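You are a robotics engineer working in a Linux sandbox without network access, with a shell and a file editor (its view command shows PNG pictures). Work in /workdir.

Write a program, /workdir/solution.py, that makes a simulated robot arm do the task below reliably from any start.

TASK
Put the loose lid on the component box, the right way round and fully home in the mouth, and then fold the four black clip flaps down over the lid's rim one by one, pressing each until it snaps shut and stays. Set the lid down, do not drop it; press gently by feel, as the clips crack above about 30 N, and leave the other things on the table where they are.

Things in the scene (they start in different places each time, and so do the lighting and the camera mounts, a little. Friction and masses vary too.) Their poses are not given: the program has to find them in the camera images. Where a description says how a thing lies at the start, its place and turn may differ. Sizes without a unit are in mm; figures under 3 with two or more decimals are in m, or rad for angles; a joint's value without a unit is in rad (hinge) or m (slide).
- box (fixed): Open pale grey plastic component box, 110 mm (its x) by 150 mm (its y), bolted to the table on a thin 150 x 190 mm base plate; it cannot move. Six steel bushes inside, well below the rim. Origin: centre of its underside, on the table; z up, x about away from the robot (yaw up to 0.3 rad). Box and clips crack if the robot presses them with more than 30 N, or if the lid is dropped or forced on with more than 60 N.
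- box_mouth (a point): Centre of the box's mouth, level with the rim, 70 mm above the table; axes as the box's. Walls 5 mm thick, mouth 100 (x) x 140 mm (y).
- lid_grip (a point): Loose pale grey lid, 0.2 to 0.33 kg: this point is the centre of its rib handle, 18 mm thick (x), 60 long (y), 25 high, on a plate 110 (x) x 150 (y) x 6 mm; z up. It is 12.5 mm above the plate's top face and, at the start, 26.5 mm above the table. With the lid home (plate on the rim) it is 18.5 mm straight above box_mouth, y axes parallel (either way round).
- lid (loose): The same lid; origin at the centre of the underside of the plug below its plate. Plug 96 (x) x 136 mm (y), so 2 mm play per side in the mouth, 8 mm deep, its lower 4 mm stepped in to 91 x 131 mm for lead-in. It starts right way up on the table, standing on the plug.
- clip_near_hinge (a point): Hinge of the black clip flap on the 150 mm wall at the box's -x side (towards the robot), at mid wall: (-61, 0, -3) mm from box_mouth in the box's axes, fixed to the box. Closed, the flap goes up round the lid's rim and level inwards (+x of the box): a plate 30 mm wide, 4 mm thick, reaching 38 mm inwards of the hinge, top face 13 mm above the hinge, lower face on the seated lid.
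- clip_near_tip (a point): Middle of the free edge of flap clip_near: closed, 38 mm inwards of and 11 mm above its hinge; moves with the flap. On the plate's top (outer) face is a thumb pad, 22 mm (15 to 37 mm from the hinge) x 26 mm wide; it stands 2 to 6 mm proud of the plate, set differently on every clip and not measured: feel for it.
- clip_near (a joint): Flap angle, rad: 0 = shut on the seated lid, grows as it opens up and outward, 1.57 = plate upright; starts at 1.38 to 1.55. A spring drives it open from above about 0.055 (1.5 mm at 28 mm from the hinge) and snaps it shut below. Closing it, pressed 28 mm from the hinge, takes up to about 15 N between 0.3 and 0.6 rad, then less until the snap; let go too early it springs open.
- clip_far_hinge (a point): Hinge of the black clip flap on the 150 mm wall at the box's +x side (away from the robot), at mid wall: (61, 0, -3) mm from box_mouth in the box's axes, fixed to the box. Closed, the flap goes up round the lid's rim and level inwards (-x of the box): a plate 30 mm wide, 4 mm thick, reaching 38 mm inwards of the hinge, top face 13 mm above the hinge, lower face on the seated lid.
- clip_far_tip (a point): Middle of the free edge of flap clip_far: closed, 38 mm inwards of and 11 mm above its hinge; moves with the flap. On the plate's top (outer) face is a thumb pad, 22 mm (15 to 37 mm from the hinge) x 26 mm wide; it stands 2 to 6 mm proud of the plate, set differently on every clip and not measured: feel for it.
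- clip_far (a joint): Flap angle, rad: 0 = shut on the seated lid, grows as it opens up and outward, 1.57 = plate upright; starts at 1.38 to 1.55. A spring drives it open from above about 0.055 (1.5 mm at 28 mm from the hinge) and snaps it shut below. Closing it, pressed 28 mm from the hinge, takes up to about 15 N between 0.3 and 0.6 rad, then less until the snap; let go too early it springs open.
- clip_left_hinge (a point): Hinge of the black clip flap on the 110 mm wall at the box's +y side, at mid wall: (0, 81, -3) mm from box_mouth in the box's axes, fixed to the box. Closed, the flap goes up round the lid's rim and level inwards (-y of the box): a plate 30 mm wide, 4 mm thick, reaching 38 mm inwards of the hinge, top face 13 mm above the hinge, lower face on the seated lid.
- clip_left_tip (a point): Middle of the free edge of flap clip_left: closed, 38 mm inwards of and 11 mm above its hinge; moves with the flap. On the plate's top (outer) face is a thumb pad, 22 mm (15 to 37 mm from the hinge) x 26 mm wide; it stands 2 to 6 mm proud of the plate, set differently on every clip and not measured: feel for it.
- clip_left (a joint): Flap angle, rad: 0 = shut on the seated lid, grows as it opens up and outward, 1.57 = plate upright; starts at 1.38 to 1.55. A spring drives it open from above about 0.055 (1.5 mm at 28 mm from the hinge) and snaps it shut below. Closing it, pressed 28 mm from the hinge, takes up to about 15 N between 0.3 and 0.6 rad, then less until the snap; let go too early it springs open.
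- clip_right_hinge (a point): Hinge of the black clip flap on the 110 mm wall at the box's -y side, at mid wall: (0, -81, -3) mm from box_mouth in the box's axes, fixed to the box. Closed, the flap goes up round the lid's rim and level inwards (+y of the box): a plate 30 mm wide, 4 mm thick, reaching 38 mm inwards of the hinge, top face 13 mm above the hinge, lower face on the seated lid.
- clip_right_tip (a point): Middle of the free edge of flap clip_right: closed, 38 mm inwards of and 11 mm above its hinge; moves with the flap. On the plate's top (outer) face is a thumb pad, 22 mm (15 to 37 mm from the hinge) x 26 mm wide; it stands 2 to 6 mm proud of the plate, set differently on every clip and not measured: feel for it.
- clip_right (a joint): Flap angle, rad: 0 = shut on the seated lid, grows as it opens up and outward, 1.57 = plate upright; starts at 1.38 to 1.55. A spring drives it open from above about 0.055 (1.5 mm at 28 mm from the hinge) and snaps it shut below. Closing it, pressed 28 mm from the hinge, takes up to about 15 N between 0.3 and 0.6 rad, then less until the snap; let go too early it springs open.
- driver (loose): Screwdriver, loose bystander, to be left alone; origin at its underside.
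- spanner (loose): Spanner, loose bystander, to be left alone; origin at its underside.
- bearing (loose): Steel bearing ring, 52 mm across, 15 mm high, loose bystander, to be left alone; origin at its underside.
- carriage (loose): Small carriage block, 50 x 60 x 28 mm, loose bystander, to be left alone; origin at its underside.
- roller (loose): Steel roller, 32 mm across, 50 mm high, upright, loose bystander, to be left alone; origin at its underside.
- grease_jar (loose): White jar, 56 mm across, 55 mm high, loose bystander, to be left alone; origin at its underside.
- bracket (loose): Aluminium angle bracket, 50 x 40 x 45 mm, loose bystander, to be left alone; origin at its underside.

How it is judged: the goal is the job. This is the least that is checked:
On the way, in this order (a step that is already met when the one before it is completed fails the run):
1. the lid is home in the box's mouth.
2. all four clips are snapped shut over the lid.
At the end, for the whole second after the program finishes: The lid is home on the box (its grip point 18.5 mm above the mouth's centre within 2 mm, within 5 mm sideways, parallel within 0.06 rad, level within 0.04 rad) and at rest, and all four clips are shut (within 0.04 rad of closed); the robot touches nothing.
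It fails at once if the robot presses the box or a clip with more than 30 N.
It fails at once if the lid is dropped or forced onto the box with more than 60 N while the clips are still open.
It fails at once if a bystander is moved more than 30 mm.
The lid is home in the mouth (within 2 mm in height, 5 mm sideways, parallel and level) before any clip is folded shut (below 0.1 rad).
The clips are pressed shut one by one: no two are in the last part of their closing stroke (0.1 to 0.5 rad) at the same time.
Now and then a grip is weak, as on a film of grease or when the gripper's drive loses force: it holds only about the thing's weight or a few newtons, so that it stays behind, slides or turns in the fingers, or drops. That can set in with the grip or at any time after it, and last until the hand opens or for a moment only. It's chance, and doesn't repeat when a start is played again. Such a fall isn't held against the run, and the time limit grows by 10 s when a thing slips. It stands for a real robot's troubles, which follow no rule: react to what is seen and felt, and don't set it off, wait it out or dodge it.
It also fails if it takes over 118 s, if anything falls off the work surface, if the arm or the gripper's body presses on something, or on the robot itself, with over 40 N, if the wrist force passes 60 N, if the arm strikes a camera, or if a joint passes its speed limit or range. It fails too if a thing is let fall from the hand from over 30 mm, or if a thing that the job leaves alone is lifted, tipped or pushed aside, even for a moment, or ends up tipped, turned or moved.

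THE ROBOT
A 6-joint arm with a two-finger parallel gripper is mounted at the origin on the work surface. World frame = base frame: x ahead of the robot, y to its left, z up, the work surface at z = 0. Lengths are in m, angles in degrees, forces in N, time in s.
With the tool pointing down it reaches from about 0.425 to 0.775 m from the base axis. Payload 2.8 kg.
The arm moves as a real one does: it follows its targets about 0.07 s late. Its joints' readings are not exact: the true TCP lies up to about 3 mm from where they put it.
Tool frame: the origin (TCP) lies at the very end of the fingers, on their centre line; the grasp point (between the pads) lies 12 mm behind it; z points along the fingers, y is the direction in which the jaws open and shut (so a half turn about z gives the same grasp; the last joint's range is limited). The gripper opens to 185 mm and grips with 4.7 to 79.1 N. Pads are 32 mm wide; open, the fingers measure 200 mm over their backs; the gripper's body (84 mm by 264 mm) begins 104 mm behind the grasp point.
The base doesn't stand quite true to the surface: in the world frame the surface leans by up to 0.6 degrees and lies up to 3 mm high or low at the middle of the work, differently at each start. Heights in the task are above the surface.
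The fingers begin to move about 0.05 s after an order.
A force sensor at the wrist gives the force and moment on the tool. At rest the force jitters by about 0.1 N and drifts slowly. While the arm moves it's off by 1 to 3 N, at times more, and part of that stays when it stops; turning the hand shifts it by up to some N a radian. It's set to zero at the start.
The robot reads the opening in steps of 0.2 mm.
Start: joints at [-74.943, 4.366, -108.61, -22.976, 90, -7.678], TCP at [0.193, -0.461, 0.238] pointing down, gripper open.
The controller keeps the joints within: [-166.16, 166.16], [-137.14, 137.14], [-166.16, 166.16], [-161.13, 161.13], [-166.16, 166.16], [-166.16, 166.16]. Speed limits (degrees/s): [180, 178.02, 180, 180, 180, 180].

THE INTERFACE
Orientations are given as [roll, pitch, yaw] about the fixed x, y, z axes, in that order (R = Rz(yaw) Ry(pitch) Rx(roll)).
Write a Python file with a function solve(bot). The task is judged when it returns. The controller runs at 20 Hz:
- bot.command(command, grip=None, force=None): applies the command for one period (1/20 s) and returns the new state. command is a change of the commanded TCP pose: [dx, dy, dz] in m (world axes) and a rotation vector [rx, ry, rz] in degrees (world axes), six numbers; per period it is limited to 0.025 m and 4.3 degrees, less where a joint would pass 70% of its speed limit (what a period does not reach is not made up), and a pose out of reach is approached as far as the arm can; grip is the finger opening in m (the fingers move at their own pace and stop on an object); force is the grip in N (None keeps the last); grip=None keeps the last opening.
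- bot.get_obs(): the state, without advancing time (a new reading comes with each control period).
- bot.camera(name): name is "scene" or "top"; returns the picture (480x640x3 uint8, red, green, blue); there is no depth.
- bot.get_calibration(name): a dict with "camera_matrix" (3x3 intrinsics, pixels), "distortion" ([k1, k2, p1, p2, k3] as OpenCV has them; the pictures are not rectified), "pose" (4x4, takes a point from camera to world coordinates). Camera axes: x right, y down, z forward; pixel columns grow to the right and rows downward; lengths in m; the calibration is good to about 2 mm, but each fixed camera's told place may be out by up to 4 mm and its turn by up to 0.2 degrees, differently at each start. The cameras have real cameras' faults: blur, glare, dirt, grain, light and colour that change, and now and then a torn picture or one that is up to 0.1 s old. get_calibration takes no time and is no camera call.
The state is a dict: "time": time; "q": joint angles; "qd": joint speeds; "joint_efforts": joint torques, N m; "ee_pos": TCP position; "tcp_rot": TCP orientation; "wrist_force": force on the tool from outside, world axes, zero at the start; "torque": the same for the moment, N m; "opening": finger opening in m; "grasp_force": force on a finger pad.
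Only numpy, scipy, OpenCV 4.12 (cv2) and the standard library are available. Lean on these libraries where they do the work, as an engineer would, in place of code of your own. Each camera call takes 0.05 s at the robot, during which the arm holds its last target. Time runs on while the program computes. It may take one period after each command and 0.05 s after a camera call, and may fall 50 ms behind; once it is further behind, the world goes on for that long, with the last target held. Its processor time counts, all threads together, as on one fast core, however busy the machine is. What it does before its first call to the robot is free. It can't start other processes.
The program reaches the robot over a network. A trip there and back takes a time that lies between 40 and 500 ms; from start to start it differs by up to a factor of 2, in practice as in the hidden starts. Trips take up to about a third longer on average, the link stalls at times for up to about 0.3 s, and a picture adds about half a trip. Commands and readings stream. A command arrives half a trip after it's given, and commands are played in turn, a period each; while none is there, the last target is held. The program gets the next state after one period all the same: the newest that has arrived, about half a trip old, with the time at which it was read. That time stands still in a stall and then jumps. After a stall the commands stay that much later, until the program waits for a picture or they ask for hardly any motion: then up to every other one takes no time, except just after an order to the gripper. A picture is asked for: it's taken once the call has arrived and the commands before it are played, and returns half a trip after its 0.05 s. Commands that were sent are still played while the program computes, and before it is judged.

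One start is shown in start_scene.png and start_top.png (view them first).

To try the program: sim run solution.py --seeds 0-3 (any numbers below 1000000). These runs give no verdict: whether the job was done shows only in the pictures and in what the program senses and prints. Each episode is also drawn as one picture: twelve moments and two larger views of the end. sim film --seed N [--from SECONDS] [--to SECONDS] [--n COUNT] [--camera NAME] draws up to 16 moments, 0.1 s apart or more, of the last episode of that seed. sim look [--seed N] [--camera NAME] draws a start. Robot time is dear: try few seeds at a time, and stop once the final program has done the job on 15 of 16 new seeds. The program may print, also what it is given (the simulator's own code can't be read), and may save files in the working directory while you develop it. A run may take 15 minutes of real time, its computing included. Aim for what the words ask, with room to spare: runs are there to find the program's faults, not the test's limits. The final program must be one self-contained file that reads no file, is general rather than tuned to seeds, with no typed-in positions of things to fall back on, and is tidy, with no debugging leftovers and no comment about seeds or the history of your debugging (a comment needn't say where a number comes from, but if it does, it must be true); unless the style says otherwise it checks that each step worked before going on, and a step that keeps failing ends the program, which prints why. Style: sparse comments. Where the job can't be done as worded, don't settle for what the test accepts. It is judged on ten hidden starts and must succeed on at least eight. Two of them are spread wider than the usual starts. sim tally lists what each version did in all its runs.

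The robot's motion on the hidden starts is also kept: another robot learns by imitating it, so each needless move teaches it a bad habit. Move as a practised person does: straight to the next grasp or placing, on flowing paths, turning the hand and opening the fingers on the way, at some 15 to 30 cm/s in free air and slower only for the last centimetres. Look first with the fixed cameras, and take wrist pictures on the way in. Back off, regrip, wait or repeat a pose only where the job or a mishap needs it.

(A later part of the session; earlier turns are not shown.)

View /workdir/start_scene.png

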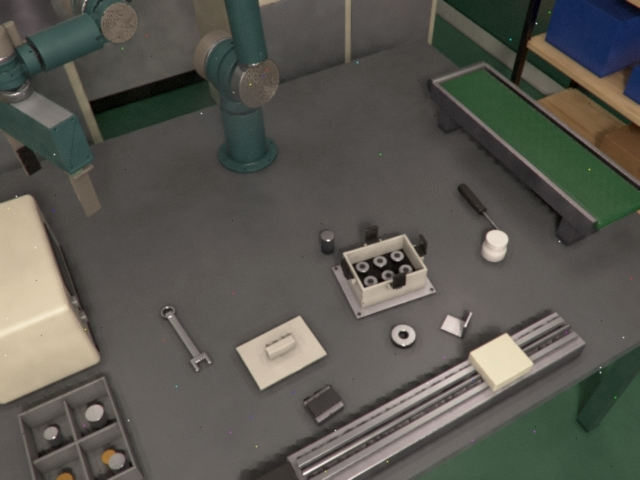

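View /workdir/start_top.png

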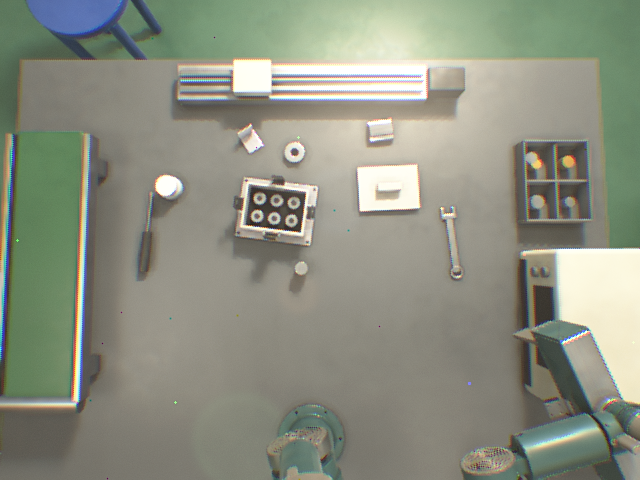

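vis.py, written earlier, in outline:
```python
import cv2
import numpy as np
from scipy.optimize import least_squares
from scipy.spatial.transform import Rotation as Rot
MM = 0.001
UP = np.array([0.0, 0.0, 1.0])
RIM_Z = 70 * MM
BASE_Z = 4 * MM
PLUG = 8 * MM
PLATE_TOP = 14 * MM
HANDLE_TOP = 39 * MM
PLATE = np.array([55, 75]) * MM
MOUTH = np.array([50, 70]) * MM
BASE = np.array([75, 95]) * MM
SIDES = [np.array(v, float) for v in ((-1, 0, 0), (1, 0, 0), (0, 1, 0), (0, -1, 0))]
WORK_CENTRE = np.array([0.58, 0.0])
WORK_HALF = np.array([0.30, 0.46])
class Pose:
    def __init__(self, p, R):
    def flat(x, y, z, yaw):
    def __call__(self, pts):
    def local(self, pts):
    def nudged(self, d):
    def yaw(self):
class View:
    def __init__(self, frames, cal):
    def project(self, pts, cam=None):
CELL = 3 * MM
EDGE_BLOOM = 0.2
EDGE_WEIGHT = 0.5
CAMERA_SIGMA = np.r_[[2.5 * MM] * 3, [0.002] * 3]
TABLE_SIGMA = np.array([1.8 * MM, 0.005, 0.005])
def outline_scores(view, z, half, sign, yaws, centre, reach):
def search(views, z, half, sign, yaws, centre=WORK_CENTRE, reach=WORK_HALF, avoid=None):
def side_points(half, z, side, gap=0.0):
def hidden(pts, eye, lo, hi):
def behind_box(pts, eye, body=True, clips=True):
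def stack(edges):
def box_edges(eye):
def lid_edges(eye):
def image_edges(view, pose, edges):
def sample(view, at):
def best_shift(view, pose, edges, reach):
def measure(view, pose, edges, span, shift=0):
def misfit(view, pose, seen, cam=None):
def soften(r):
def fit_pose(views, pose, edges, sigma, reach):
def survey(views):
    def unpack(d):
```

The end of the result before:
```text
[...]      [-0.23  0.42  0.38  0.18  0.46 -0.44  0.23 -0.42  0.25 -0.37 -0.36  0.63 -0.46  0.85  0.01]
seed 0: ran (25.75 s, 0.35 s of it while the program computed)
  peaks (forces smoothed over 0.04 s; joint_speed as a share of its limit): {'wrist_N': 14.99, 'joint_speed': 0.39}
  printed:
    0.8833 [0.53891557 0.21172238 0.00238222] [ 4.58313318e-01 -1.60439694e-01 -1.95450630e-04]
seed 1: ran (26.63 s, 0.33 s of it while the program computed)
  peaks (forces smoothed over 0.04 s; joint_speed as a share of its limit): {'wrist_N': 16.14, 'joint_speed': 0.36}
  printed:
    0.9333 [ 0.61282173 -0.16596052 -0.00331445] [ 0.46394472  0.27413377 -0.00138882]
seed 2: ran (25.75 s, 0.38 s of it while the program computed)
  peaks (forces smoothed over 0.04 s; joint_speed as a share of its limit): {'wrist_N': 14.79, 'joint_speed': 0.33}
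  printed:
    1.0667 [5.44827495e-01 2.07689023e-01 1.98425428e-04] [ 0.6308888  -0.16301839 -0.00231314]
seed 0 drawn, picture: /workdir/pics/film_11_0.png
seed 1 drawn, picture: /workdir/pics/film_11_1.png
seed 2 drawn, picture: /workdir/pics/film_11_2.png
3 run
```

```bash
cd /workdir; cat > t2.py <<'E'
import pickle,glob
from vis import *
np.set_printoptions(precision=2,suppress=True,linewidth=200)
rows=[]
for f in sorted(glob.glob('data/e*.pkl')):
    LOG,pics,cal,P,gz=pickle.load(open(f,'rb')); P=[Pose(*p) for p in P]; box,lid=P[2:]
    print(f,gz,lid.p,box.p)
    for tag in('touch','grip','carry','seat'):
        L=[l for l in LOG if l[0]==tag]
        if f!=sorted(glob.glob('data/e*.pkl'))[0] and tag in('grip','carry'):continue
        for t,p,o in {'touch':L[-30:-6:2],'seat':L[-32::2],'grip':L[::2],'carry':L[::5]}[tag]: print(tag,'%.2f'%o['time'],p*1e3,(o['ee_pos']-p)*1e3,o['wrist_force'],o['torque'],'%.4f %.1f'%(o['opening'],o['grasp_force']))
    row=[]
    for tag,i,c in(('grip',1,lid([0,0,.04])),('hover',0,box([0,0,.12])),('hover',1,box([0,0,.12])),('seat',1,box([0,0,.1]))):
        v=View([pics[tag][i]],cal[i]);u=v.project(c)
        row.append(cv2.resize(cv2.getRectSubPix(pics[tag][i][:,:,::-1].copy(),(140,140),tuple(u)),(480,480),interpolation=cv2.INTER_CUBIC))
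    rows.append(np.hstack(row))
cv2.imwrite('z.png',np.vstack(rows))
E
python3 t2.py
```

View /workdir/z.png

View /workdir/pics/film_11_0.png

```text
data/e538.pkl 0.01840018195514356 [ 0.46 -0.16 -0.  ] [0.54 0.21 0.  ]
touch 9.21 [ 458.35 -160.62   16.4 ] [ 0.13 -0.46  1.96] [ 1.03 -0.91  0.02] [-0.05 -0.04 -0.  ] 0.0499 0.0
touch 9.31 [ 458.35 -160.62   16.  ] [ 0.12 -0.47  1.95] [ 1.22 -0.89  0.18] [-0.02 -0.05  0.  ] 0.0499 0.0
touch 9.38 [ 458.35 -160.62   15.6 ] [ 0.12 -0.46  2.08] [ 1.43 -0.59  0.18] [-0.03 -0.05 -0.  ] 0.0499 0.0
touch 9.45 [ 458.35 -160.62   15.2 ] [ 0.13 -0.47  2.19] [ 1.24 -0.63  0.04] [-0.02 -0.04 -0.01] 0.0499 0.0
touch 9.59 [ 458.35 -160.62   14.8 ] [ 0.11 -0.47  2.01] [ 1.37 -0.73  0.13] [-0.03 -0.04  0.  ] 0.0499 0.0
touch 9.70 [ 458.35 -160.62   14.4 ] [ 0.33 -0.58  2.2 ] [ 0.18 -0.37  3.5 ] [0.05 0.13 0.01] 0.0499 1.7
touch 9.80 [ 458.35 -160.62   14.2 ] [ 0.65 -0.74  2.36] [-0.44  0.09  6.66] [ 0.12  0.19 -0.01] 0.0499 3.3
touch 9.88 [ 458.35 -160.62   14.2 ] [ 0.89 -0.86  2.32] [-0.8   0.26  8.55] [0.15 0.23 0.  ] 0.0499 4.2
touch 9.99 [ 458.35 -160.62   14.2 ] [ 1.27 -1.06  2.27] [-1.62  0.68 12.54] [ 0.28  0.52 -0.  ] 0.0499 6.2
touch 10.10 [ 458.35 -160.62   14.2 ] [ 1.47 -1.16  2.27] [-2.    0.81 14.81] [ 0.4   0.85 -0.01] 0.0499 7.3
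touch 10.18 [ 458.35 -160.62   14.2 ] [ 1.47 -1.17  2.27] [-1.91  0.88 14.59] [ 0.4   0.85 -0.02] 0.0499 7.3
touch 10.31 [ 458.35 -160.62   14.27] [ 1.46 -1.16  2.2 ] [-1.98  0.79 14.59] [ 0.4   0.85 -0.01] 0.0499 7.3
grip 10.70 [ 458.35 -160.62   18.2 ] [ 1.24 -1.05 -1.69] [ 2.93 -1.51  4.83] [-0.26 -0.49 -0.01] 0.0499 2.2
grip 10.79 [ 458.35 -160.62   18.2 ] [ 0.08 -0.44 -1.51] [ 0.86 -0.98  0.16] [-0.04 -0.06 -0.  ] 0.0499 0.1
grip 10.91 [ 458.35 -160.62   18.2 ] [-0.41 -0.2  -0.64] [ 1.6  -0.65  0.14] [-0.03 -0.06 -0.  ] 0.0497 0.0
grip 11.00 [ 458.35 -160.62   18.2 ] [-0.43 -0.19 -0.26] [ 1.49 -0.54 -0.29] [-0.02 -0.06 -0.  ] 0.0383 0.0
grip 11.10 [ 458.35 -160.62   18.2 ] [-0.38 -0.18  0.04] [ 2.04 -1.94  0.17] [-0.15 -0.14 -0.  ] 0.0204 0.1
grip 11.19 [ 458.35 -160.62   18.2 ] [-0.46 -0.14  0.14] [ 1.25 -0.62 -1.37] [-0.07 -0.15  0.  ] 0.0180 39.9
grip 11.28 [ 458.35 -160.62   18.2 ] [-0.52 -0.1   0.17] [ 1.07 -0.69 -1.94] [-0.06 -0.09  0.01] 0.0180 39.9
grip 11.41 [ 458.35 -160.62   18.2 ] [-0.55 -0.08  0.21] [ 1.19 -0.78 -2.46] [-0.04 -0.04 -0.  ] 0.0180 39.9
grip 11.49 [ 458.35 -160.62   18.2 ] [-0.54 -0.1   0.27] [ 1.06 -0.61 -2.44] [-0.02 -0.04 -0.01] 0.0180 39.9
grip 11.61 [ 458.35 -160.62   18.2 ] [-0.5  -0.12  0.36] [ 1.04 -0.64 -2.45] [-0.02 -0.04  0.01] 0.0180 39.9
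carry 12.31 [ 458.35 -160.62   18.34] [-0.46 -0.13  0.3 ] [ 1.13 -0.58 -2.37] [-0.03 -0.04 -0.01] 0.0180 39.9
carry 12.60 [ 458.35 -160.62   37.77] [ -0.16  -0.3  -18.79] [ 1.68 -0.4  -2.64] [-0.02 -0.05  0.  ] 0.0180 39.9
carry 12.86 [ 458.35 -160.62   89.38] [ -1.45   0.37 -50.86] [ 0.93 -0.7  -3.73] [-0.02 -0.06 -0.01] 0.0180 39.9
carry 13.08 [ 458.35 -160.62  131.25] [ -0.47  -0.14 -44.59] [ 2.11 -0.46 -1.82] [-0.02 -0.05 -0.01] 0.0180 39.9
carry 13.36 [ 458.36 -160.59  138.2 ] [ 1.31 -1.08 -5.42] [ 1.55 -0.62 -2.24] [-0.02 -0.03 -0.  ] 0.0180 39.9
carry 13.59 [ 459.51 -155.3   138.17] [-0.65 -5.96  1.94] [ 1.24 -0.39 -2.72] [ 0.   -0.04  0.01] 0.0180 39.9
carry 13.83 [ 464.36 -132.98  138.02] [ -3.97 -23.64   2.05] [ 0.66 -1.42 -2.23] [-0.07 -0.02 -0.  ] 0.0180 39.9
carry 14.11 [473.74 -89.86 137.74] [ -9.88 -46.29   0.37] [ 1.12 -1.22 -1.91] [-0.1  -0.04 -0.01] 0.0180 39.9
carry 14.32 [486.83 -29.7  137.35] [-15.86 -71.38   0.44] [ 1.33 -0.96 -2.55] [-0.09 -0.05  0.01] 0.0180 39.9
carry 14.61 [501.76  38.98 136.9 ] [-19.16 -73.82   0.49] [ 1.12 -1.34 -2.06] [-0.05 -0.03  0.01] 0.0180 39.9
carry 14.86 [516.22 105.47 136.47] [-17.51 -72.38   1.65] [ 0.63 -1.12 -2.87] [-0.02 -0.04 -0.  ] 0.0180 39.9
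carry 15.09 [528.   159.63 136.11] [-15.79 -63.65   1.51] [ 0.81  0.2  -2.06] [ 0.01 -0.07 -0.  ] 0.0180 39.9
carry 15.36 [535.59 194.52 135.88] [-10.4  -38.68   1.32] [ 1.76 -0.68 -2.65] [ 0.04 -0.06  0.01] 0.0180 39.9
carry 15.58 [538.76 209.07 135.79] [ -5.64 -19.29   1.18] [ 1.64 -0.83 -2.26] [ 0.04 -0.09 -0.  ] 0.0180 39.9
carry 15.85 [539.12 210.75 135.78] [-0.68 -2.92  0.82] [ 1.39 -0.32 -2.19] [ 0.03 -0.07 -0.  ] 0.0180 39.9
carry 16.08 [539.12 210.75 135.78] [ 0.07 -0.72  0.81] [ 1.42 -0.77 -2.25] [-0.02 -0.04 -0.  ] 0.0180 39.9
seat 22.07 [539.07 211.02  86.58] [ 0.04 -0.3   1.95] [ 1.64 -0.62 -1.87] [-0.03 -0.06 -0.  ] 0.0180 39.9
seat 22.15 [539.07 211.02  86.18] [ 0.04 -0.3   2.03] [ 1.31 -0.5  -2.26] [-0.01 -0.06 -0.02] 0.0180 39.9
seat 22.15 [539.07 211.02  85.78] [ 0.04 -0.3   2.43] [ 1.31 -0.5  -2.26] [-0.01 -0.06 -0.02] 0.0180 39.9
seat 22.40 [539.07 211.02  85.38] [-0.03 -0.34  1.88] [ 1.36 -0.47 -2.24] [-0.   -0.06  0.01] 0.0180 39.9
seat 22.49 [539.07 211.02  84.98] [ 0.02 -0.32  2.3 ] [ 1.43 -0.51 -2.33] [-0.02 -0.05  0.01] 0.0180 39.9
seat 22.59 [539.07 211.02  84.58] [ 0.26 -0.26  2.68] [ 1.46 -0.59 -1.87] [-0.02 -0.06 -0.01] 0.0180 39.9
seat 22.68 [539.07 211.02  84.18] [ 0.15 -0.29  2.59] [ 1.48 -0.98 -2.29] [-0.03 -0.06 -0.01] 0.0180 39.9
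seat 22.80 [539.07 211.02  83.78] [ 0.25 -0.24  2.6 ] [ 1.18 -0.66  0.33] [0.13 0.14 0.04] 0.0180 39.9
seat 22.88 [539.07 211.02  83.38] [ 0.46 -0.18  2.94] [ 0.88 -0.74  2.21] [0.18 0.28 0.05] 0.0180 39.9
seat 22.99 [539.07 211.02  83.38] [ 0.72 -0.1   2.85] [ 0.08 -1.03  5.55] [0.23 0.6  0.07] 0.0180 40.0
seat 23.10 [539.07 211.02  83.38] [ 0.97 -0.02  2.74] [-0.02 -1.16  7.42] [0.32 0.67 0.09] 0.0180 40.0
seat 23.17 [539.07 211.02  83.38] [1.16 0.01 2.68] [ 0.72 -1.02  6.81] [0.41 0.42 0.06] 0.0180 40.0
seat 23.27 [539.07 211.02  83.38] [ 0.99 -0.64  1.6 ] [ 6.45 -1.52 -1.91] [-0.21 -1.38 -0.34] 0.0178 40.0
seat 23.39 [539.07 211.02  83.38] [ 0.86 -1.04  0.99] [ 6.63 -1.23 -1.88] [-0.15 -1.42 -0.36] 0.0178 40.0
seat 23.49 [539.07 211.02  83.38] [ 0.87 -1.05  0.98] [ 6.88 -1.01 -1.73] [-0.13 -1.41 -0.35] 0.0178 40.0
seat 23.59 [539.07 211.02  83.38] [ 0.86 -1.05  0.97] [ 6.79 -1.19 -1.69] [-0.14 -1.4  -0.36] 0.0178 40.0
data/e544.pkl 0.017000190128736516 [ 0.63 -0.16 -0.  ] [0.54 0.21 0.  ]
touch 9.73 [ 630.88 -163.19   12.89] [-0.   -0.14  1.76] [-0.24 -0.53  0.13] [-0.01  0.    0.01] 0.0499 0.0
touch 9.83 [ 630.88 -163.19   12.49] [ 0.05 -0.16  1.8 ] [-0.12 -0.38  0.2 ] [-0.   -0.01  0.  ] 0.0499 0.0
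touch 9.93 [ 630.88 -163.19   12.09] [ 0.09 -0.18  1.89] [-0.23 -0.49 -0.06] [-0.    0.    0.01] 0.0499 0.0
touch 9.98 [ 630.88 -163.19   11.69] [ 0.13 -0.19  2.14] [-0.32 -0.37  0.07] [-0.01 -0.    0.  ] 0.0499 0.0
touch 10.12 [ 630.88 -163.19   11.29] [ 0.21 -0.22  2.09] [-1.13 -0.26  2.83] [0.04 0.15 0.01] 0.0499 1.2
touch 10.20 [ 630.88 -163.19   10.89] [ 0.35 -0.26  2.44] [-1.45 -0.13  4.07] [0.06 0.18 0.01] 0.0499 2.0
touch 10.32 [ 630.88 -163.19   10.69] [ 0.66 -0.38  2.59] [-1.6   0.    6.67] [0.13 0.2  0.  ] 0.0499 3.5
touch 10.43 [ 630.88 -163.19   10.69] [ 0.94 -0.49  2.56] [-2.05  0.25  9.08] [0.17 0.28 0.01] 0.0499 4.5
touch 10.53 [ 630.88 -163.19   10.69] [ 1.19 -0.59  2.55] [-2.64  0.48 11.63] [ 0.23  0.67 -0.  ] 0.0499 5.9
touch 10.62 [ 630.88 -163.19   10.69] [ 1.39 -0.67  2.53] [-2.86  0.71 14.17] [ 0.3   1.01 -0.01] 0.0499 7.1
touch 10.70 [ 630.88 -163.19   10.69] [ 1.48 -0.7   2.54] [-2.73  0.89 14.46] [ 0.3   1.1  -0.03] 0.0499 7.3
touch 10.78 [ 630.88 -163.19   10.75] [ 1.49 -0.7   2.48] [-2.62  0.87 14.27] [ 0.28  1.03 -0.02] 0.0499 7.1
seat 21.90 [544.78 207.04  88.4 ] [ 0.03 -0.15  1.78] [-0.06 -0.98 -2.45] [-0.02 -0.02  0.  ] 0.0178 40.0
seat 22.02 [544.78 207.04  88.  ] [-0.05  0.08  1.67] [-0.22 -0.8  -2.37] [0.02 0.   0.  ] 0.0178 40.0
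seat 22.11 [544.78 207.04  87.6 ] [-0.07  0.11  1.74] [-0.19 -0.56 -2.51] [0.01 0.   0.01] 0.0178 40.0
seat 22.21 [544.78 207.04  87.2 ] [-0.05  0.1   1.75] [-0.09 -0.39 -2.34] [ 0.01 -0.    0.  ] 0.0178 40.0
seat 22.26 [544.78 207.04  86.8 ] [-0.07  0.1   1.93] [-0.19 -0.57 -2.41] [ 0.01 -0.    0.01] 0.0178 40.0
seat 22.35 [544.78 207.04  86.4 ] [-0.04  0.09  2.  ] [-0.18 -0.42 -2.47] [ 0.01 -0.01  0.01] 0.0178 40.0
seat 22.47 [544.78 207.04  86.  ] [-0.05  0.1   1.92] [-0.21 -0.58 -2.49] [-0.01 -0.01  0.01] 0.0178 40.0
seat 22.57 [544.78 207.04  85.6 ] [0.14 0.13 2.13] [-0.58 -0.7  -0.78] [-0.16  0.02 -0.03] 0.0178 40.0
seat 22.71 [544.78 207.04  85.2 ] [0.43 0.19 2.33] [-1.13 -0.49  1.89] [-0.32  0.11 -0.05] 0.0178 40.0
seat 22.83 [544.78 207.04  85.2 ] [0.66 0.25 2.12] [-1.77 -0.3   4.76] [-0.54  0.23 -0.09] 0.0178 40.0
seat 22.91 [544.78 207.04  85.2 ] [0.82 0.25 2.02] [-1.8  -0.09  6.64] [-0.58  0.32 -0.08] 0.0178 40.0
seat 23.00 [544.78 207.04  85.2 ] [0.96 0.3  1.81] [-1.54  0.67  6.69] [-0.37  0.31 -0.06] 0.0178 40.0
seat 23.07 [544.78 207.04  85.2 ] [1.03 0.32 1.64] [-0.98  0.89  6.8 ] [-0.35  0.25 -0.06] 0.0178 40.0
seat 23.17 [544.78 207.04  85.2 ] [1.04 0.31 1.61] [-1.35  0.55  7.31] [-0.43  0.36 -0.07] 0.0178 40.0
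seat 23.32 [544.78 207.04  85.2 ] [1.05 0.29 1.6 ] [-1.36  0.66  7.45] [-0.42  0.37 -0.06] 0.0178 40.0
seat 23.41 [544.78 207.04  85.2 ] [1.04 0.31 1.6 ] [-1.37  0.77  7.3 ] [-0.42  0.36 -0.07] 0.0178 40.0
data/e612.pkl 0.017800140780082834 [ 0.46  0.27 -0.  ] [ 0.61 -0.17 -0.  ]
touch 9.38 [464.09 274.07  14.61] [ 0.08 -0.4   2.  ] [-0.94 -0.2   0.14] [ 0.   -0.01 -0.01] 0.0499 0.0
touch 9.47 [464.09 274.07  14.21] [ 0.08 -0.4   2.03] [-0.61 -0.22  0.2 ] [-0.01 -0.02 -0.  ] 0.0499 0.0
touch 9.56 [464.09 274.07  13.81] [ 0.08 -0.39  2.1 ] [-0.45 -0.1   0.31] [ 0.   -0.02 -0.  ] 0.0499 0.0
touch 9.67 [464.09 274.07  13.41] [ 0.08 -0.39  2.06] [-0.52 -0.11  0.19] [ 0.01  0.   -0.01] 0.0499 0.0
touch 9.78 [464.09 274.07  13.01] [ 0.09 -0.39  2.  ] [-0.61 -0.22  0.28] [ 0.01  0.   -0.01] 0.0499 0.0
touch 9.88 [464.09 274.07  12.61] [ 0.32 -0.29  2.31] [-2.06 -0.6   4.04] [-0.16  0.23 -0.04] 0.0499 1.9
touch 9.96 [464.09 274.07  12.41] [ 0.57 -0.18  2.48] [-2.81 -1.18  7.4 ] [-0.29  0.51 -0.02] 0.0499 3.6
touch 10.02 [464.09 274.07  12.41] [ 0.75 -0.1   2.48] [-3.1  -1.2   9.13] [-0.35  0.73 -0.03] 0.0499 4.6
touch 10.17 [464.09 274.07  12.41] [1.19 0.11 2.46] [-4.06 -1.57 14.66] [-0.38  1.31  0.04] 0.0501 7.1
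touch 10.28 [464.09 274.07  12.41] [1.43 0.21 2.48] [-4.18 -1.67 15.62] [-0.38  1.44  0.01] 0.0501 7.8
touch 10.38 [464.09 274.07  12.41] [1.44 0.21 2.49] [-4.19 -1.68 15.66] [-0.37  1.42  0.01] 0.0501 7.8
touch 10.47 [464.09 274.07  12.47] [1.41 0.21 2.41] [-4.28 -1.68 15.59] [-0.38  1.42  0.01] 0.0501 7.8
seat 22.99 [ 613.37 -166.19   78.28] [ 0.18 -0.26  2.02] [ 0.04  0.16 -2.26] [ 0.01 -0.   -0.01] 0.0180 39.9
seat 23.08 [ 613.37 -166.19   77.88] [ 0.17 -0.28  2.06] [-0.02  0.4  -2.33] [0.02 0.   0.  ] 0.0180 39.9
seat 23.20 [ 613.37 -166.19   77.48] [ 0.19 -0.26  2.01] [ 0.03  0.29 -2.28] [ 0.02 -0.01 -0.  ] 0.0180 39.9
seat 23.30 [ 613.37 -166.19   77.08] [ 0.18 -0.26  2.  ] [-0.01  0.25 -2.28] [0.01 0.   0.  ] 0.0180 39.9
seat 23.36 [ 613.37 -166.19   76.68] [ 0.17 -0.25  2.15] [-0.15  0.21 -2.29] [ 0.02 -0.   -0.01] 0.0180 39.9
seat 23.47 [ 613.37 -166.19   76.28] [ 0.19 -0.26  2.14] [-0.03  0.07 -2.21] [ 0.01 -0.01  0.  ] 0.0180 39.9
seat 23.59 [ 613.37 -166.19   75.88] [ 0.18 -0.26  2.04] [-0.17  0.32 -1.82] [-0.    0.03 -0.01] 0.0180 39.9
seat 23.69 [ 613.37 -166.19   75.48] [ 0.38 -0.34  2.33] [-0.21  0.37 -0.76] [-0.1   0.12 -0.03] 0.0180 39.9
seat 23.79 [ 613.37 -166.19   75.08] [ 0.57 -0.43  2.6 ] [-0.74  0.36  1.84] [-0.12  0.38 -0.04] 0.0180 39.9
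seat 23.90 [ 613.37 -166.19   75.08] [ 0.8  -0.53  2.54] [-1.43  0.46  5.12] [-0.02  0.77 -0.04] 0.0180 39.9
seat 24.01 [ 613.37 -166.19   75.08] [ 1.05 -0.63  2.51] [-2.23  0.83  8.21] [ 0.06  1.11 -0.06] 0.0180 40.0
seat 24.06 [ 613.37 -166.19   75.08] [ 1.17 -0.67  2.48] [-2.48  0.81  8.83] [ 0.11  1.23 -0.05] 0.0180 40.0
seat 24.18 [ 613.37 -166.19   75.08] [ 1.31 -0.74  2.49] [-2.67  0.7   9.62] [ 0.14  1.31 -0.05] 0.0180 40.0
seat 24.31 [ 613.37 -166.19   75.08] [ 1.31 -0.73  2.48] [-2.67  0.71  9.61] [ 0.13  1.32 -0.05] 0.0180 40.0
seat 24.38 [ 613.37 -166.19   75.08] [ 1.31 -0.72  2.48] [-2.66  0.75  9.46] [ 0.13  1.33 -0.06] 0.0180 40.0
seat 24.50 [ 613.37 -166.19   75.08] [ 1.31 -0.74  2.5 ] [-2.64  0.78  9.53] [ 0.13  1.33 -0.05] 0.0180 40.0
```

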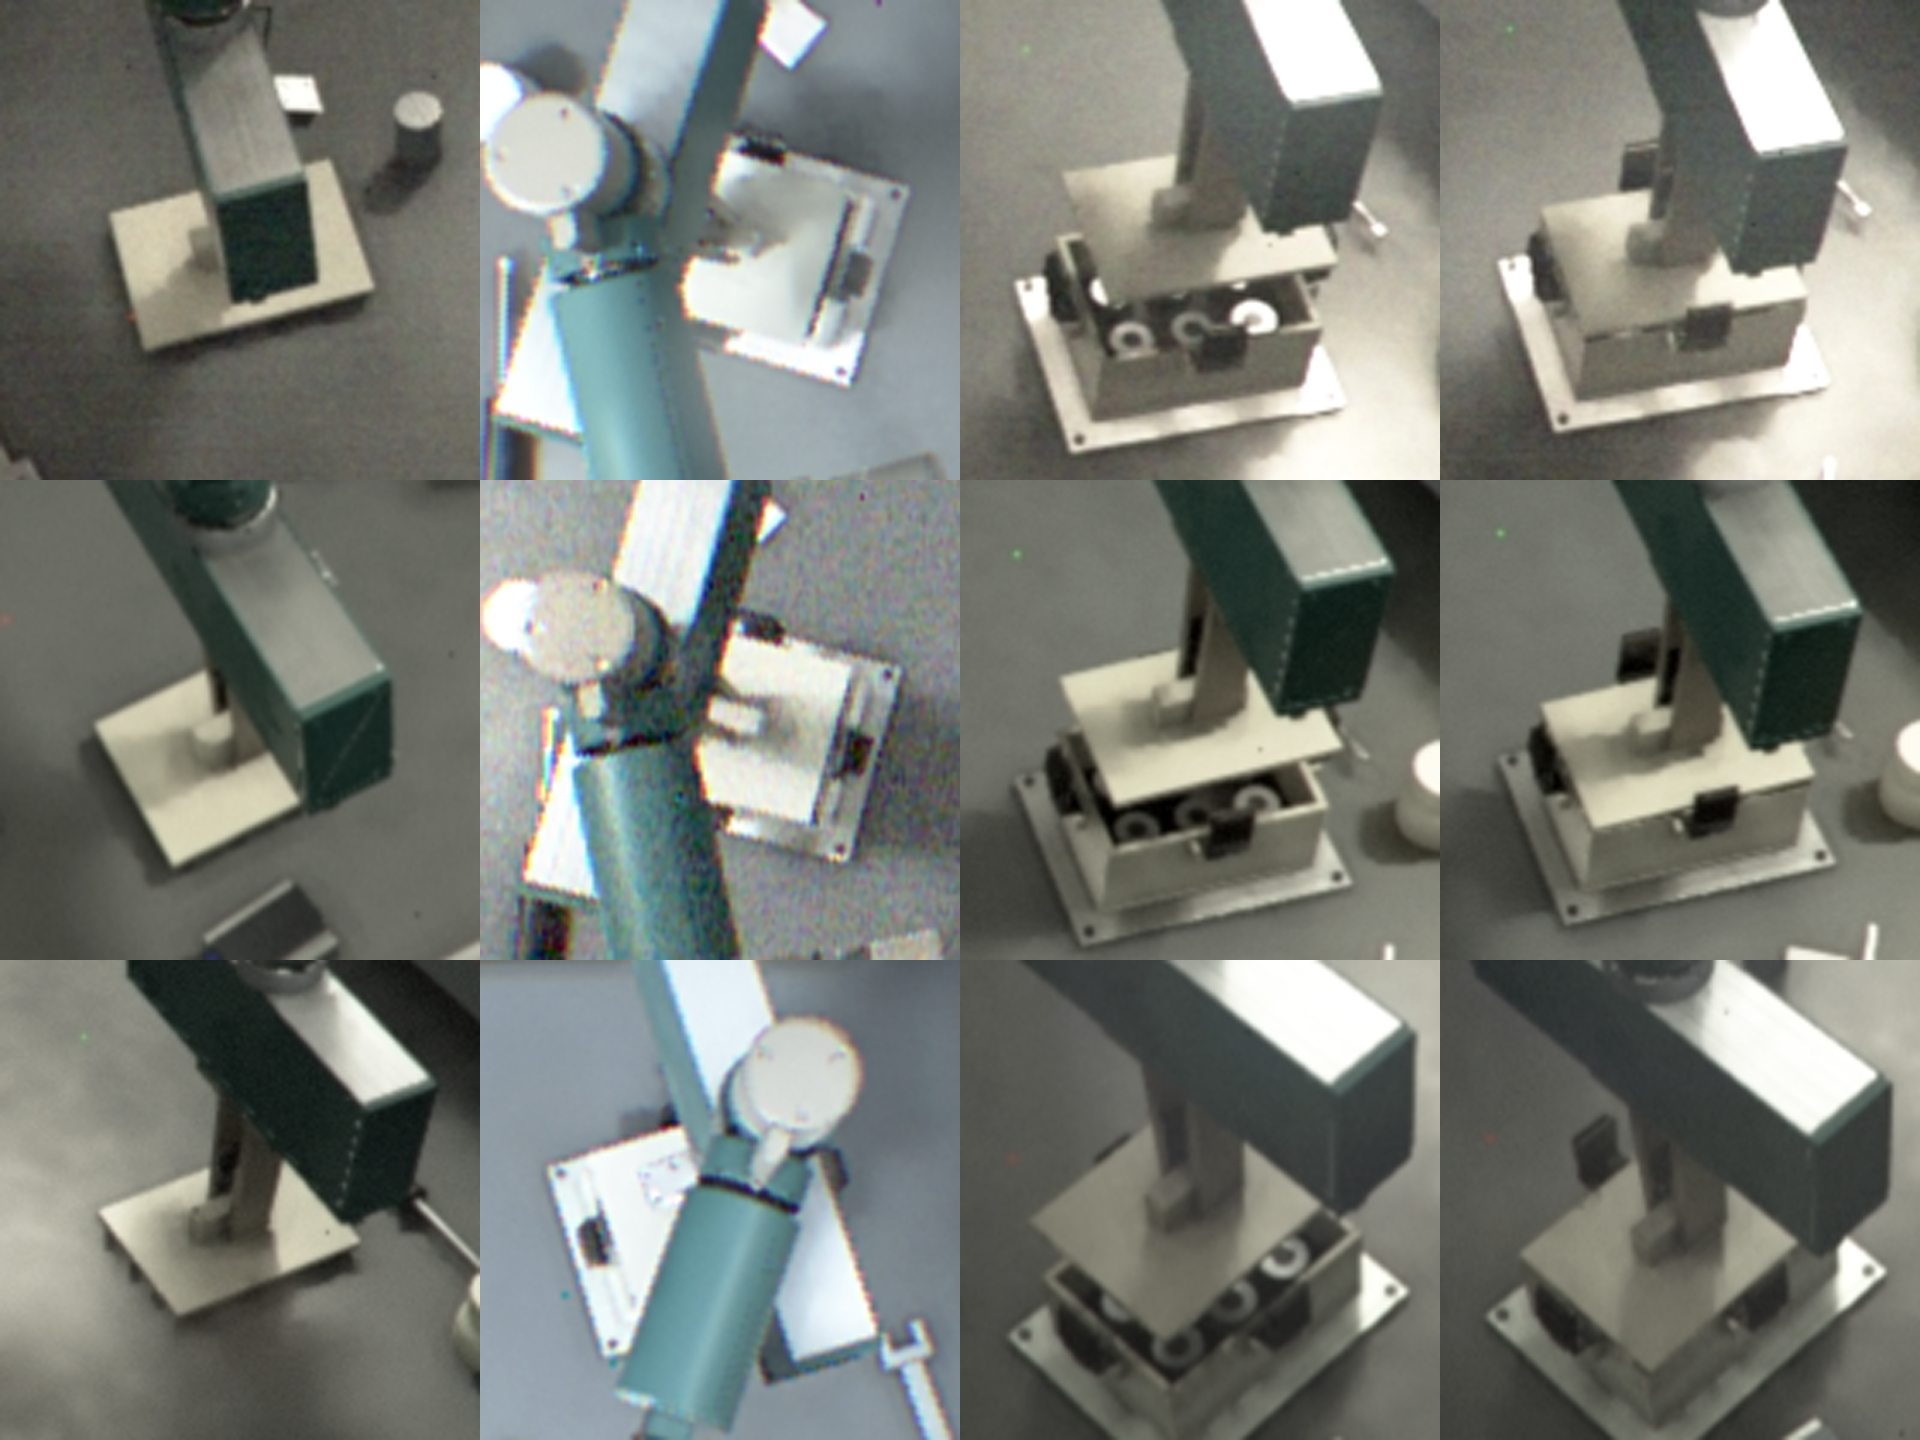

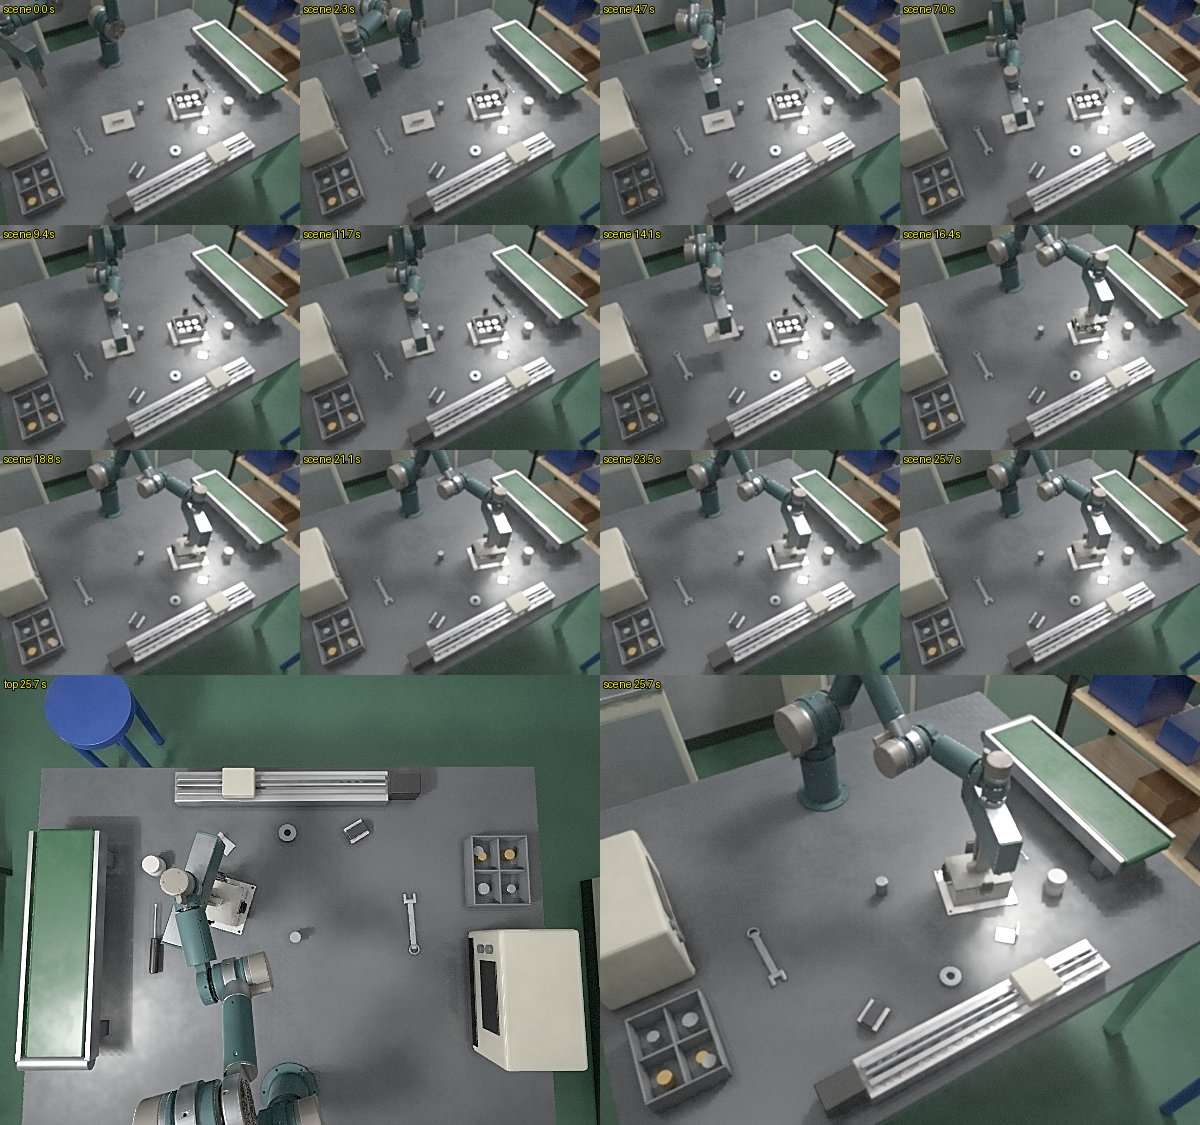

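```bash
cd /workdir; cat > mot.py <<'E'

from scipy.interpolate import BSpline
DT = 0.05
TOOL_DOWN = Rot.from_euler("xyz", [180, 0, -90], degrees=True).as_matrix()
LOG = []

def flowing(points, speed=0.28, start=0.0, end=0.0, accel=0.55):
    """Positions, one per period, along a smooth curve that cuts the corners of points."""
    points = np.asarray(points, float)
    k = min(2, len(points) - 1)
    knots = np.r_[[0] * k, np.linspace(0, 1, len(points) - k + 1), [1] * k]
    curve = BSpline(knots, points, k)(np.linspace(0, 1, 240))
    step = np.diff(curve, axis=0)
    ds = np.linalg.norm(step, axis=1) + 1e-9
    s = np.r_[0, np.cumsum(ds)]
    bend = np.linalg.norm(np.diff(step / ds[:, None], axis=0), axis=1) / ds[1:]
    cap = np.r_[start, np.minimum(speed, np.sqrt(1.5 * accel / (bend + 1e-9))), end]
    v = np.sqrt(np.min(cap**2 + 2 * accel * np.abs(s - s[:, None]), axis=1))
    t = np.r_[0, np.cumsum(2 * ds / (v[1:] + v[:-1]))]
    ticks = np.linspace(0, t[-1], int(np.ceil(t[-1] / DT)) + 1)[1:]
    return np.column_stack([np.interp(ticks, t, c) for c in curve.T])


class Arm:
    def __init__(self, bot):
        self.bot = bot
        self.obs = bot.get_obs()
        self.goal = self.hand
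        self.tag = ''

    @property
    def hand(self):
        R = Rot.from_euler("xyz", self.obs["tcp_rot"], degrees=True).as_matrix()
        return Pose(self.obs["ee_pos"], R @ TOOL_DOWN.T)

    @property
    def force(self):
        return np.asarray(self.obs["wrist_force"])

    def step(self, p=None, R=None, grip=None, force=None):
        goal = Pose(self.goal.p if p is None else p, self.goal.R if R is None else R)
        turn = Rot.from_matrix(goal.R @ self.goal.R.T).as_rotvec(degrees=True)
        self.obs = self.bot.command(np.r_[goal.p - self.goal.p, turn], grip=grip, force=force)
        self.goal = goal
        LOG.append((self.tag, goal.p, self.obs))

    def hold(self, n, **k):
        for _ in range(n): self.step(**k)

    def glide(self, points, R=None, grip=None, **pace):
        R0 = self.goal.R
        turn = np.zeros(3) if R is None else Rot.from_matrix(R @ R0.T).as_rotvec()
        path = flowing([self.goal.p, *points], **pace)
        for i, p in enumerate(path, 1):
            u = min(1.0, i / (0.8 * len(path)))
            self.step(p, Rot.from_rotvec(turn * u * u * (3 - 2 * u)).as_matrix() @ R0, grip(self) if callable(grip) else grip)

    def touch(s,d,v,F,maxd,f0):
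        for i in range(int(maxd/v*20)):
            s.step(s.goal.p+d*v/20)
            if (f0-s.force)@d>F: return True
E
cat > exp2_body.py <<'E'
import pickle
def held_edges(lid,hand):
    def f(view):
        pts,out,pol=lid_edges(None); w=hand.local(lid(pts)); eye=hand.local(view.cam.p)
        ok=~(hidden(w,eye,[-.14,-.048,.105],[.14,.048,.23])|hidden(w,eye,[-.022,-.022,0],[.022,.022,.12]))
        return pts[ok],out[ok],pol[ok]
    return f
def solve(bot):
    names=('top','scene'); cal=[bot.get_calibration(c) for c in names]
    pics={}; hands={}; cams=None; info={}
    a=Arm(bot)
    def look(tag):
        pics[tag]=[bot.camera(c) for c in names]; a.obs=bot.get_obs(); hands[tag]=(a.hand.p,a.hand.R)
        V=[View([p],k) for p,k in zip(pics[tag],cal)]
        for v,c in zip(V,cams or []): v.cam=c
        return V
    V=look('start'); cams,(box,lid),sh,_=survey(V)
    try:
        p0=a.goal.p; top=lid([0,0,.2]); mid=(p0+top)/2; mid[:2]*=max(1,.56/np.linalg.norm(mid[:2])); mid[2]=.23
        a.tag='go';a.glide([mid,top,lid([0,0,.09]),lid([0,0,.021])],lid.R,grip=.05); a.hold(2)
        a.tag='grip';a.hold(10,grip=0,force=50)
        off=a.hand.local(lid.p); off[0]=0
        d=lid.p-box.p; d=box.R[:,1]*np.sign(d@box.R[:,1])
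        hov=box([0,0,.125]-off)+d*.075
        a.tag='carry';a.glide([a.goal.p+UP*.06,np.r_[a.goal.p[:2],hov[2]+.01],hov],box.R);a.hold(4)
        V=look('hover');hand=a.hand
        guess=Pose(hand(off),hand.R)
        m,seen,share=fit_pose(V,guess,[held_edges(guess,hand)(v) for v in V],np.array([.008,.008,.004,.003,.003,.006]),5)
        print('corr',(m.p-guess.p)*1e3,share,np.degrees(m.yaw-guess.yaw))
        home=box([0,0,.062])-m.p+hand.p; info['home']=home
        a.tag='down';a.glide([home+UP*.063,home+UP*.04,home+UP*.012],end=.02,speed=.2)
        f0=a.force
        a.glide([home+UP*.006],start=.02,speed=.02,end=.005)
        a.tag='seat';a.touch(-UP,.005,4,.015,f0);a.hold(10); print('seat',(a.hand.p-home)*1e3,a.force-f0)
        a.glide([np.r_[a.goal.p[:2],a.hand.p[2]+.0012]]);a.hold(10)
        c=a.goal.p; f0=a.force; cen=np.zeros(3)
        for ax in (0,1):
            w=[]
            for sg in(1,-1):
                a.tag='wall';dd=box.R[:,ax]*sg; a.touch(dd,.005,3,.012,f0);a.hold(8);w.append((a.hand.p-home)@box.R[:,ax]);a.glide([c],speed=.03);a.hold(8)
            print('wall',ax,np.array(w)*1e3); c=c+box.R[:,ax]*(np.mean(w)-(c-home)@box.R[:,ax]);a.glide([c],speed=.03);cen[ax]=np.mean(w)
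        a.tag='seat2';a.touch(-UP,.005,4,.015,f0);a.hold(10);cen[2]=(a.hand.p-home)[2]; print('truth',cen*1e3,a.force-f0);info['truth']=home+box.R@cen
        a.tag='rel';a.hold(6,grip=.04)
        mouth=Pose(info['truth']+box.R@off+UP*.008,box.R); info['mouth']=mouth.p
        order=[2,1,3,0] if box.p[1]>0 else [3,1,2,0]
        for n,i in enumerate(order):
            s=SIDES[i]; h=s*(np.abs(s[:2])@PLATE+.006)-UP*.003; half=.0075 if s[0] else .016
            at=lambda x,z: mouth(h-s*(x-half)+UP*z)
            def arc(th):
                u=.033-.008*th/1.5; return at(u*np.cos(th)-.017*np.sin(th),u*np.sin(th)+.017*np.cos(th))
            a.tag='trans%d'%n; z=mouth.p[2]+.06
            a.glide([np.r_[a.goal.p[:2],z],np.r_[at(-.036,0)[:2],z],at(-.032,.027)],grip=lambda a:0 if n or a.goal.p[2]>z-.012 else None,speed=.22)
            if n==0: a.hold(3);look('home')
            a.tag='arc%d'%n
            a.glide([arc(t) for t in np.linspace(1.5,.22,10)],speed=.035,end=.005)
            for t in np.arange(.22,-.2,-.007):
                a.step(arc(max(t,0))+UP*min(t,0)*.033)
                if a.hand.p[2]-a.goal.p[2]>.0031 and t<.05: break
            a.hold(8)
        a.tag='end';a.glide([a.goal.p+UP*.08]);a.hold(5);look('end')
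    finally:
        pickle.dump((LOG,pics,cal,[(c.p,c.R) for c in cams+[box,lid]],hands,off,info),open('data/f%d.pkl'%int(box.p[0]*1e3),'wb'))
E
cat vis.py mot.py exp2_body.py > exp2.py; sim run exp2.py --seeds 0-3
```

```text
seed 0: stopped at 36.48 s: the force at the wrist passed 60 N (36.48 s, 0.42 s of it while the program computed)
  peaks (forces smoothed over 0.04 s; joint_speed as a share of its limit): {'wrist_N': 60.17, 'joint_speed': 0.38}
  printed:
    corr [-2.93519551  1.08183954  0.55802085] [np.float64(1.0), np.float64(0.8783783783783784)] 0.12487928995569733
    seat [ 1.73822775 -0.05270794  0.11309059] [-8.54659326 -1.74030522 18.48021931]
    wall 0 [ 1.36237696 -2.23500656]
    wall 1 [ 2.17527499 -2.02047635]
    truth [-0.4363148   0.07739932  0.09864783] [-20.97139091  -4.77386137  20.00149777]
seed 1: stopped at 44.33 s: the force at the wrist passed 60 N (44.33 s, 0.38 s of it while the program computed)
  peaks (forces smoothed over 0.04 s; joint_speed as a share of its limit): {'wrist_N': 60.84, 'joint_speed': 0.31}
  printed:
    corr [-2.27913108  1.24391913 -2.88634678] [np.float64(0.8048780487804879), np.float64(0.9365079365079365)] 0.1686445587052488
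    seat [ 1.07511924 -0.63368657 -1.9186991 ] [-12.09586518   6.29548445  18.60244311]
    wall 0 [ 1.11176167 -2.38927797]
    wall 1 [ 2.67321993 -0.95943745]
    truth [-0.63875815  0.85689124 -1.95497616] [-18.22979402  17.88205892  17.73300071]
seed 2: stopped at 44.48 s: the force at the wrist passed 60 N (44.48 s, 0.4 s of it while the program computed)
  peaks (forces smoothed over 0.04 s; joint_speed as a share of its limit): {'wrist_N': 60.85, 'joint_speed': 0.25}
  printed:
    corr [-0.91835748 -0.61583706 -0.16044451] [np.float64(1.0), np.float64(1.0)] 0.19665004812888953
    seat [ 2.19073526  0.05916781 -0.54308515] [-9.16101664 -1.76405559 21.21248186]
    wall 0 [ 2.55177835 -1.65371015]
    wall 1 [ 1.78775615 -2.31454022]
    truth [ 0.4490341  -0.26339204 -0.55295216] [-21.68140809  -4.69727821  20.11506632]
seed 3: ran (49.05 s, 0.38 s of it while the program computed)
  peaks (forces smoothed over 0.04 s; joint_speed as a share of its limit): {'wrist_N': 46.96, 'joint_speed': 0.34}
  printed:
    corr [-2.27290912  1.52284841 -1.92416361] [np.float64(1.0), np.float64(0.8545454545454545)] 0.21425684395748681
    seat [ 1.37649342 -1.20880882 -2.09417441] [-19.88874877   5.7866814   28.91702813]
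    wall 0 [ 1.63416536 -2.41561988]
    wall 1 [ 1.92831051 -1.93451914]
    truth [-0.39072726 -0.00310432 -2.10831236] [-26.31284951  21.8243911   28.08791215]
seed 0 drawn, picture: /workdir/pics/film_15_0.png
seed 1 drawn, picture: /workdir/pics/film_15_1.png
seed 2 drawn, picture: /workdir/pics/film_15_2.png
seed 3 drawn, picture: /workdir/pics/film_15_3.png
4 run
```

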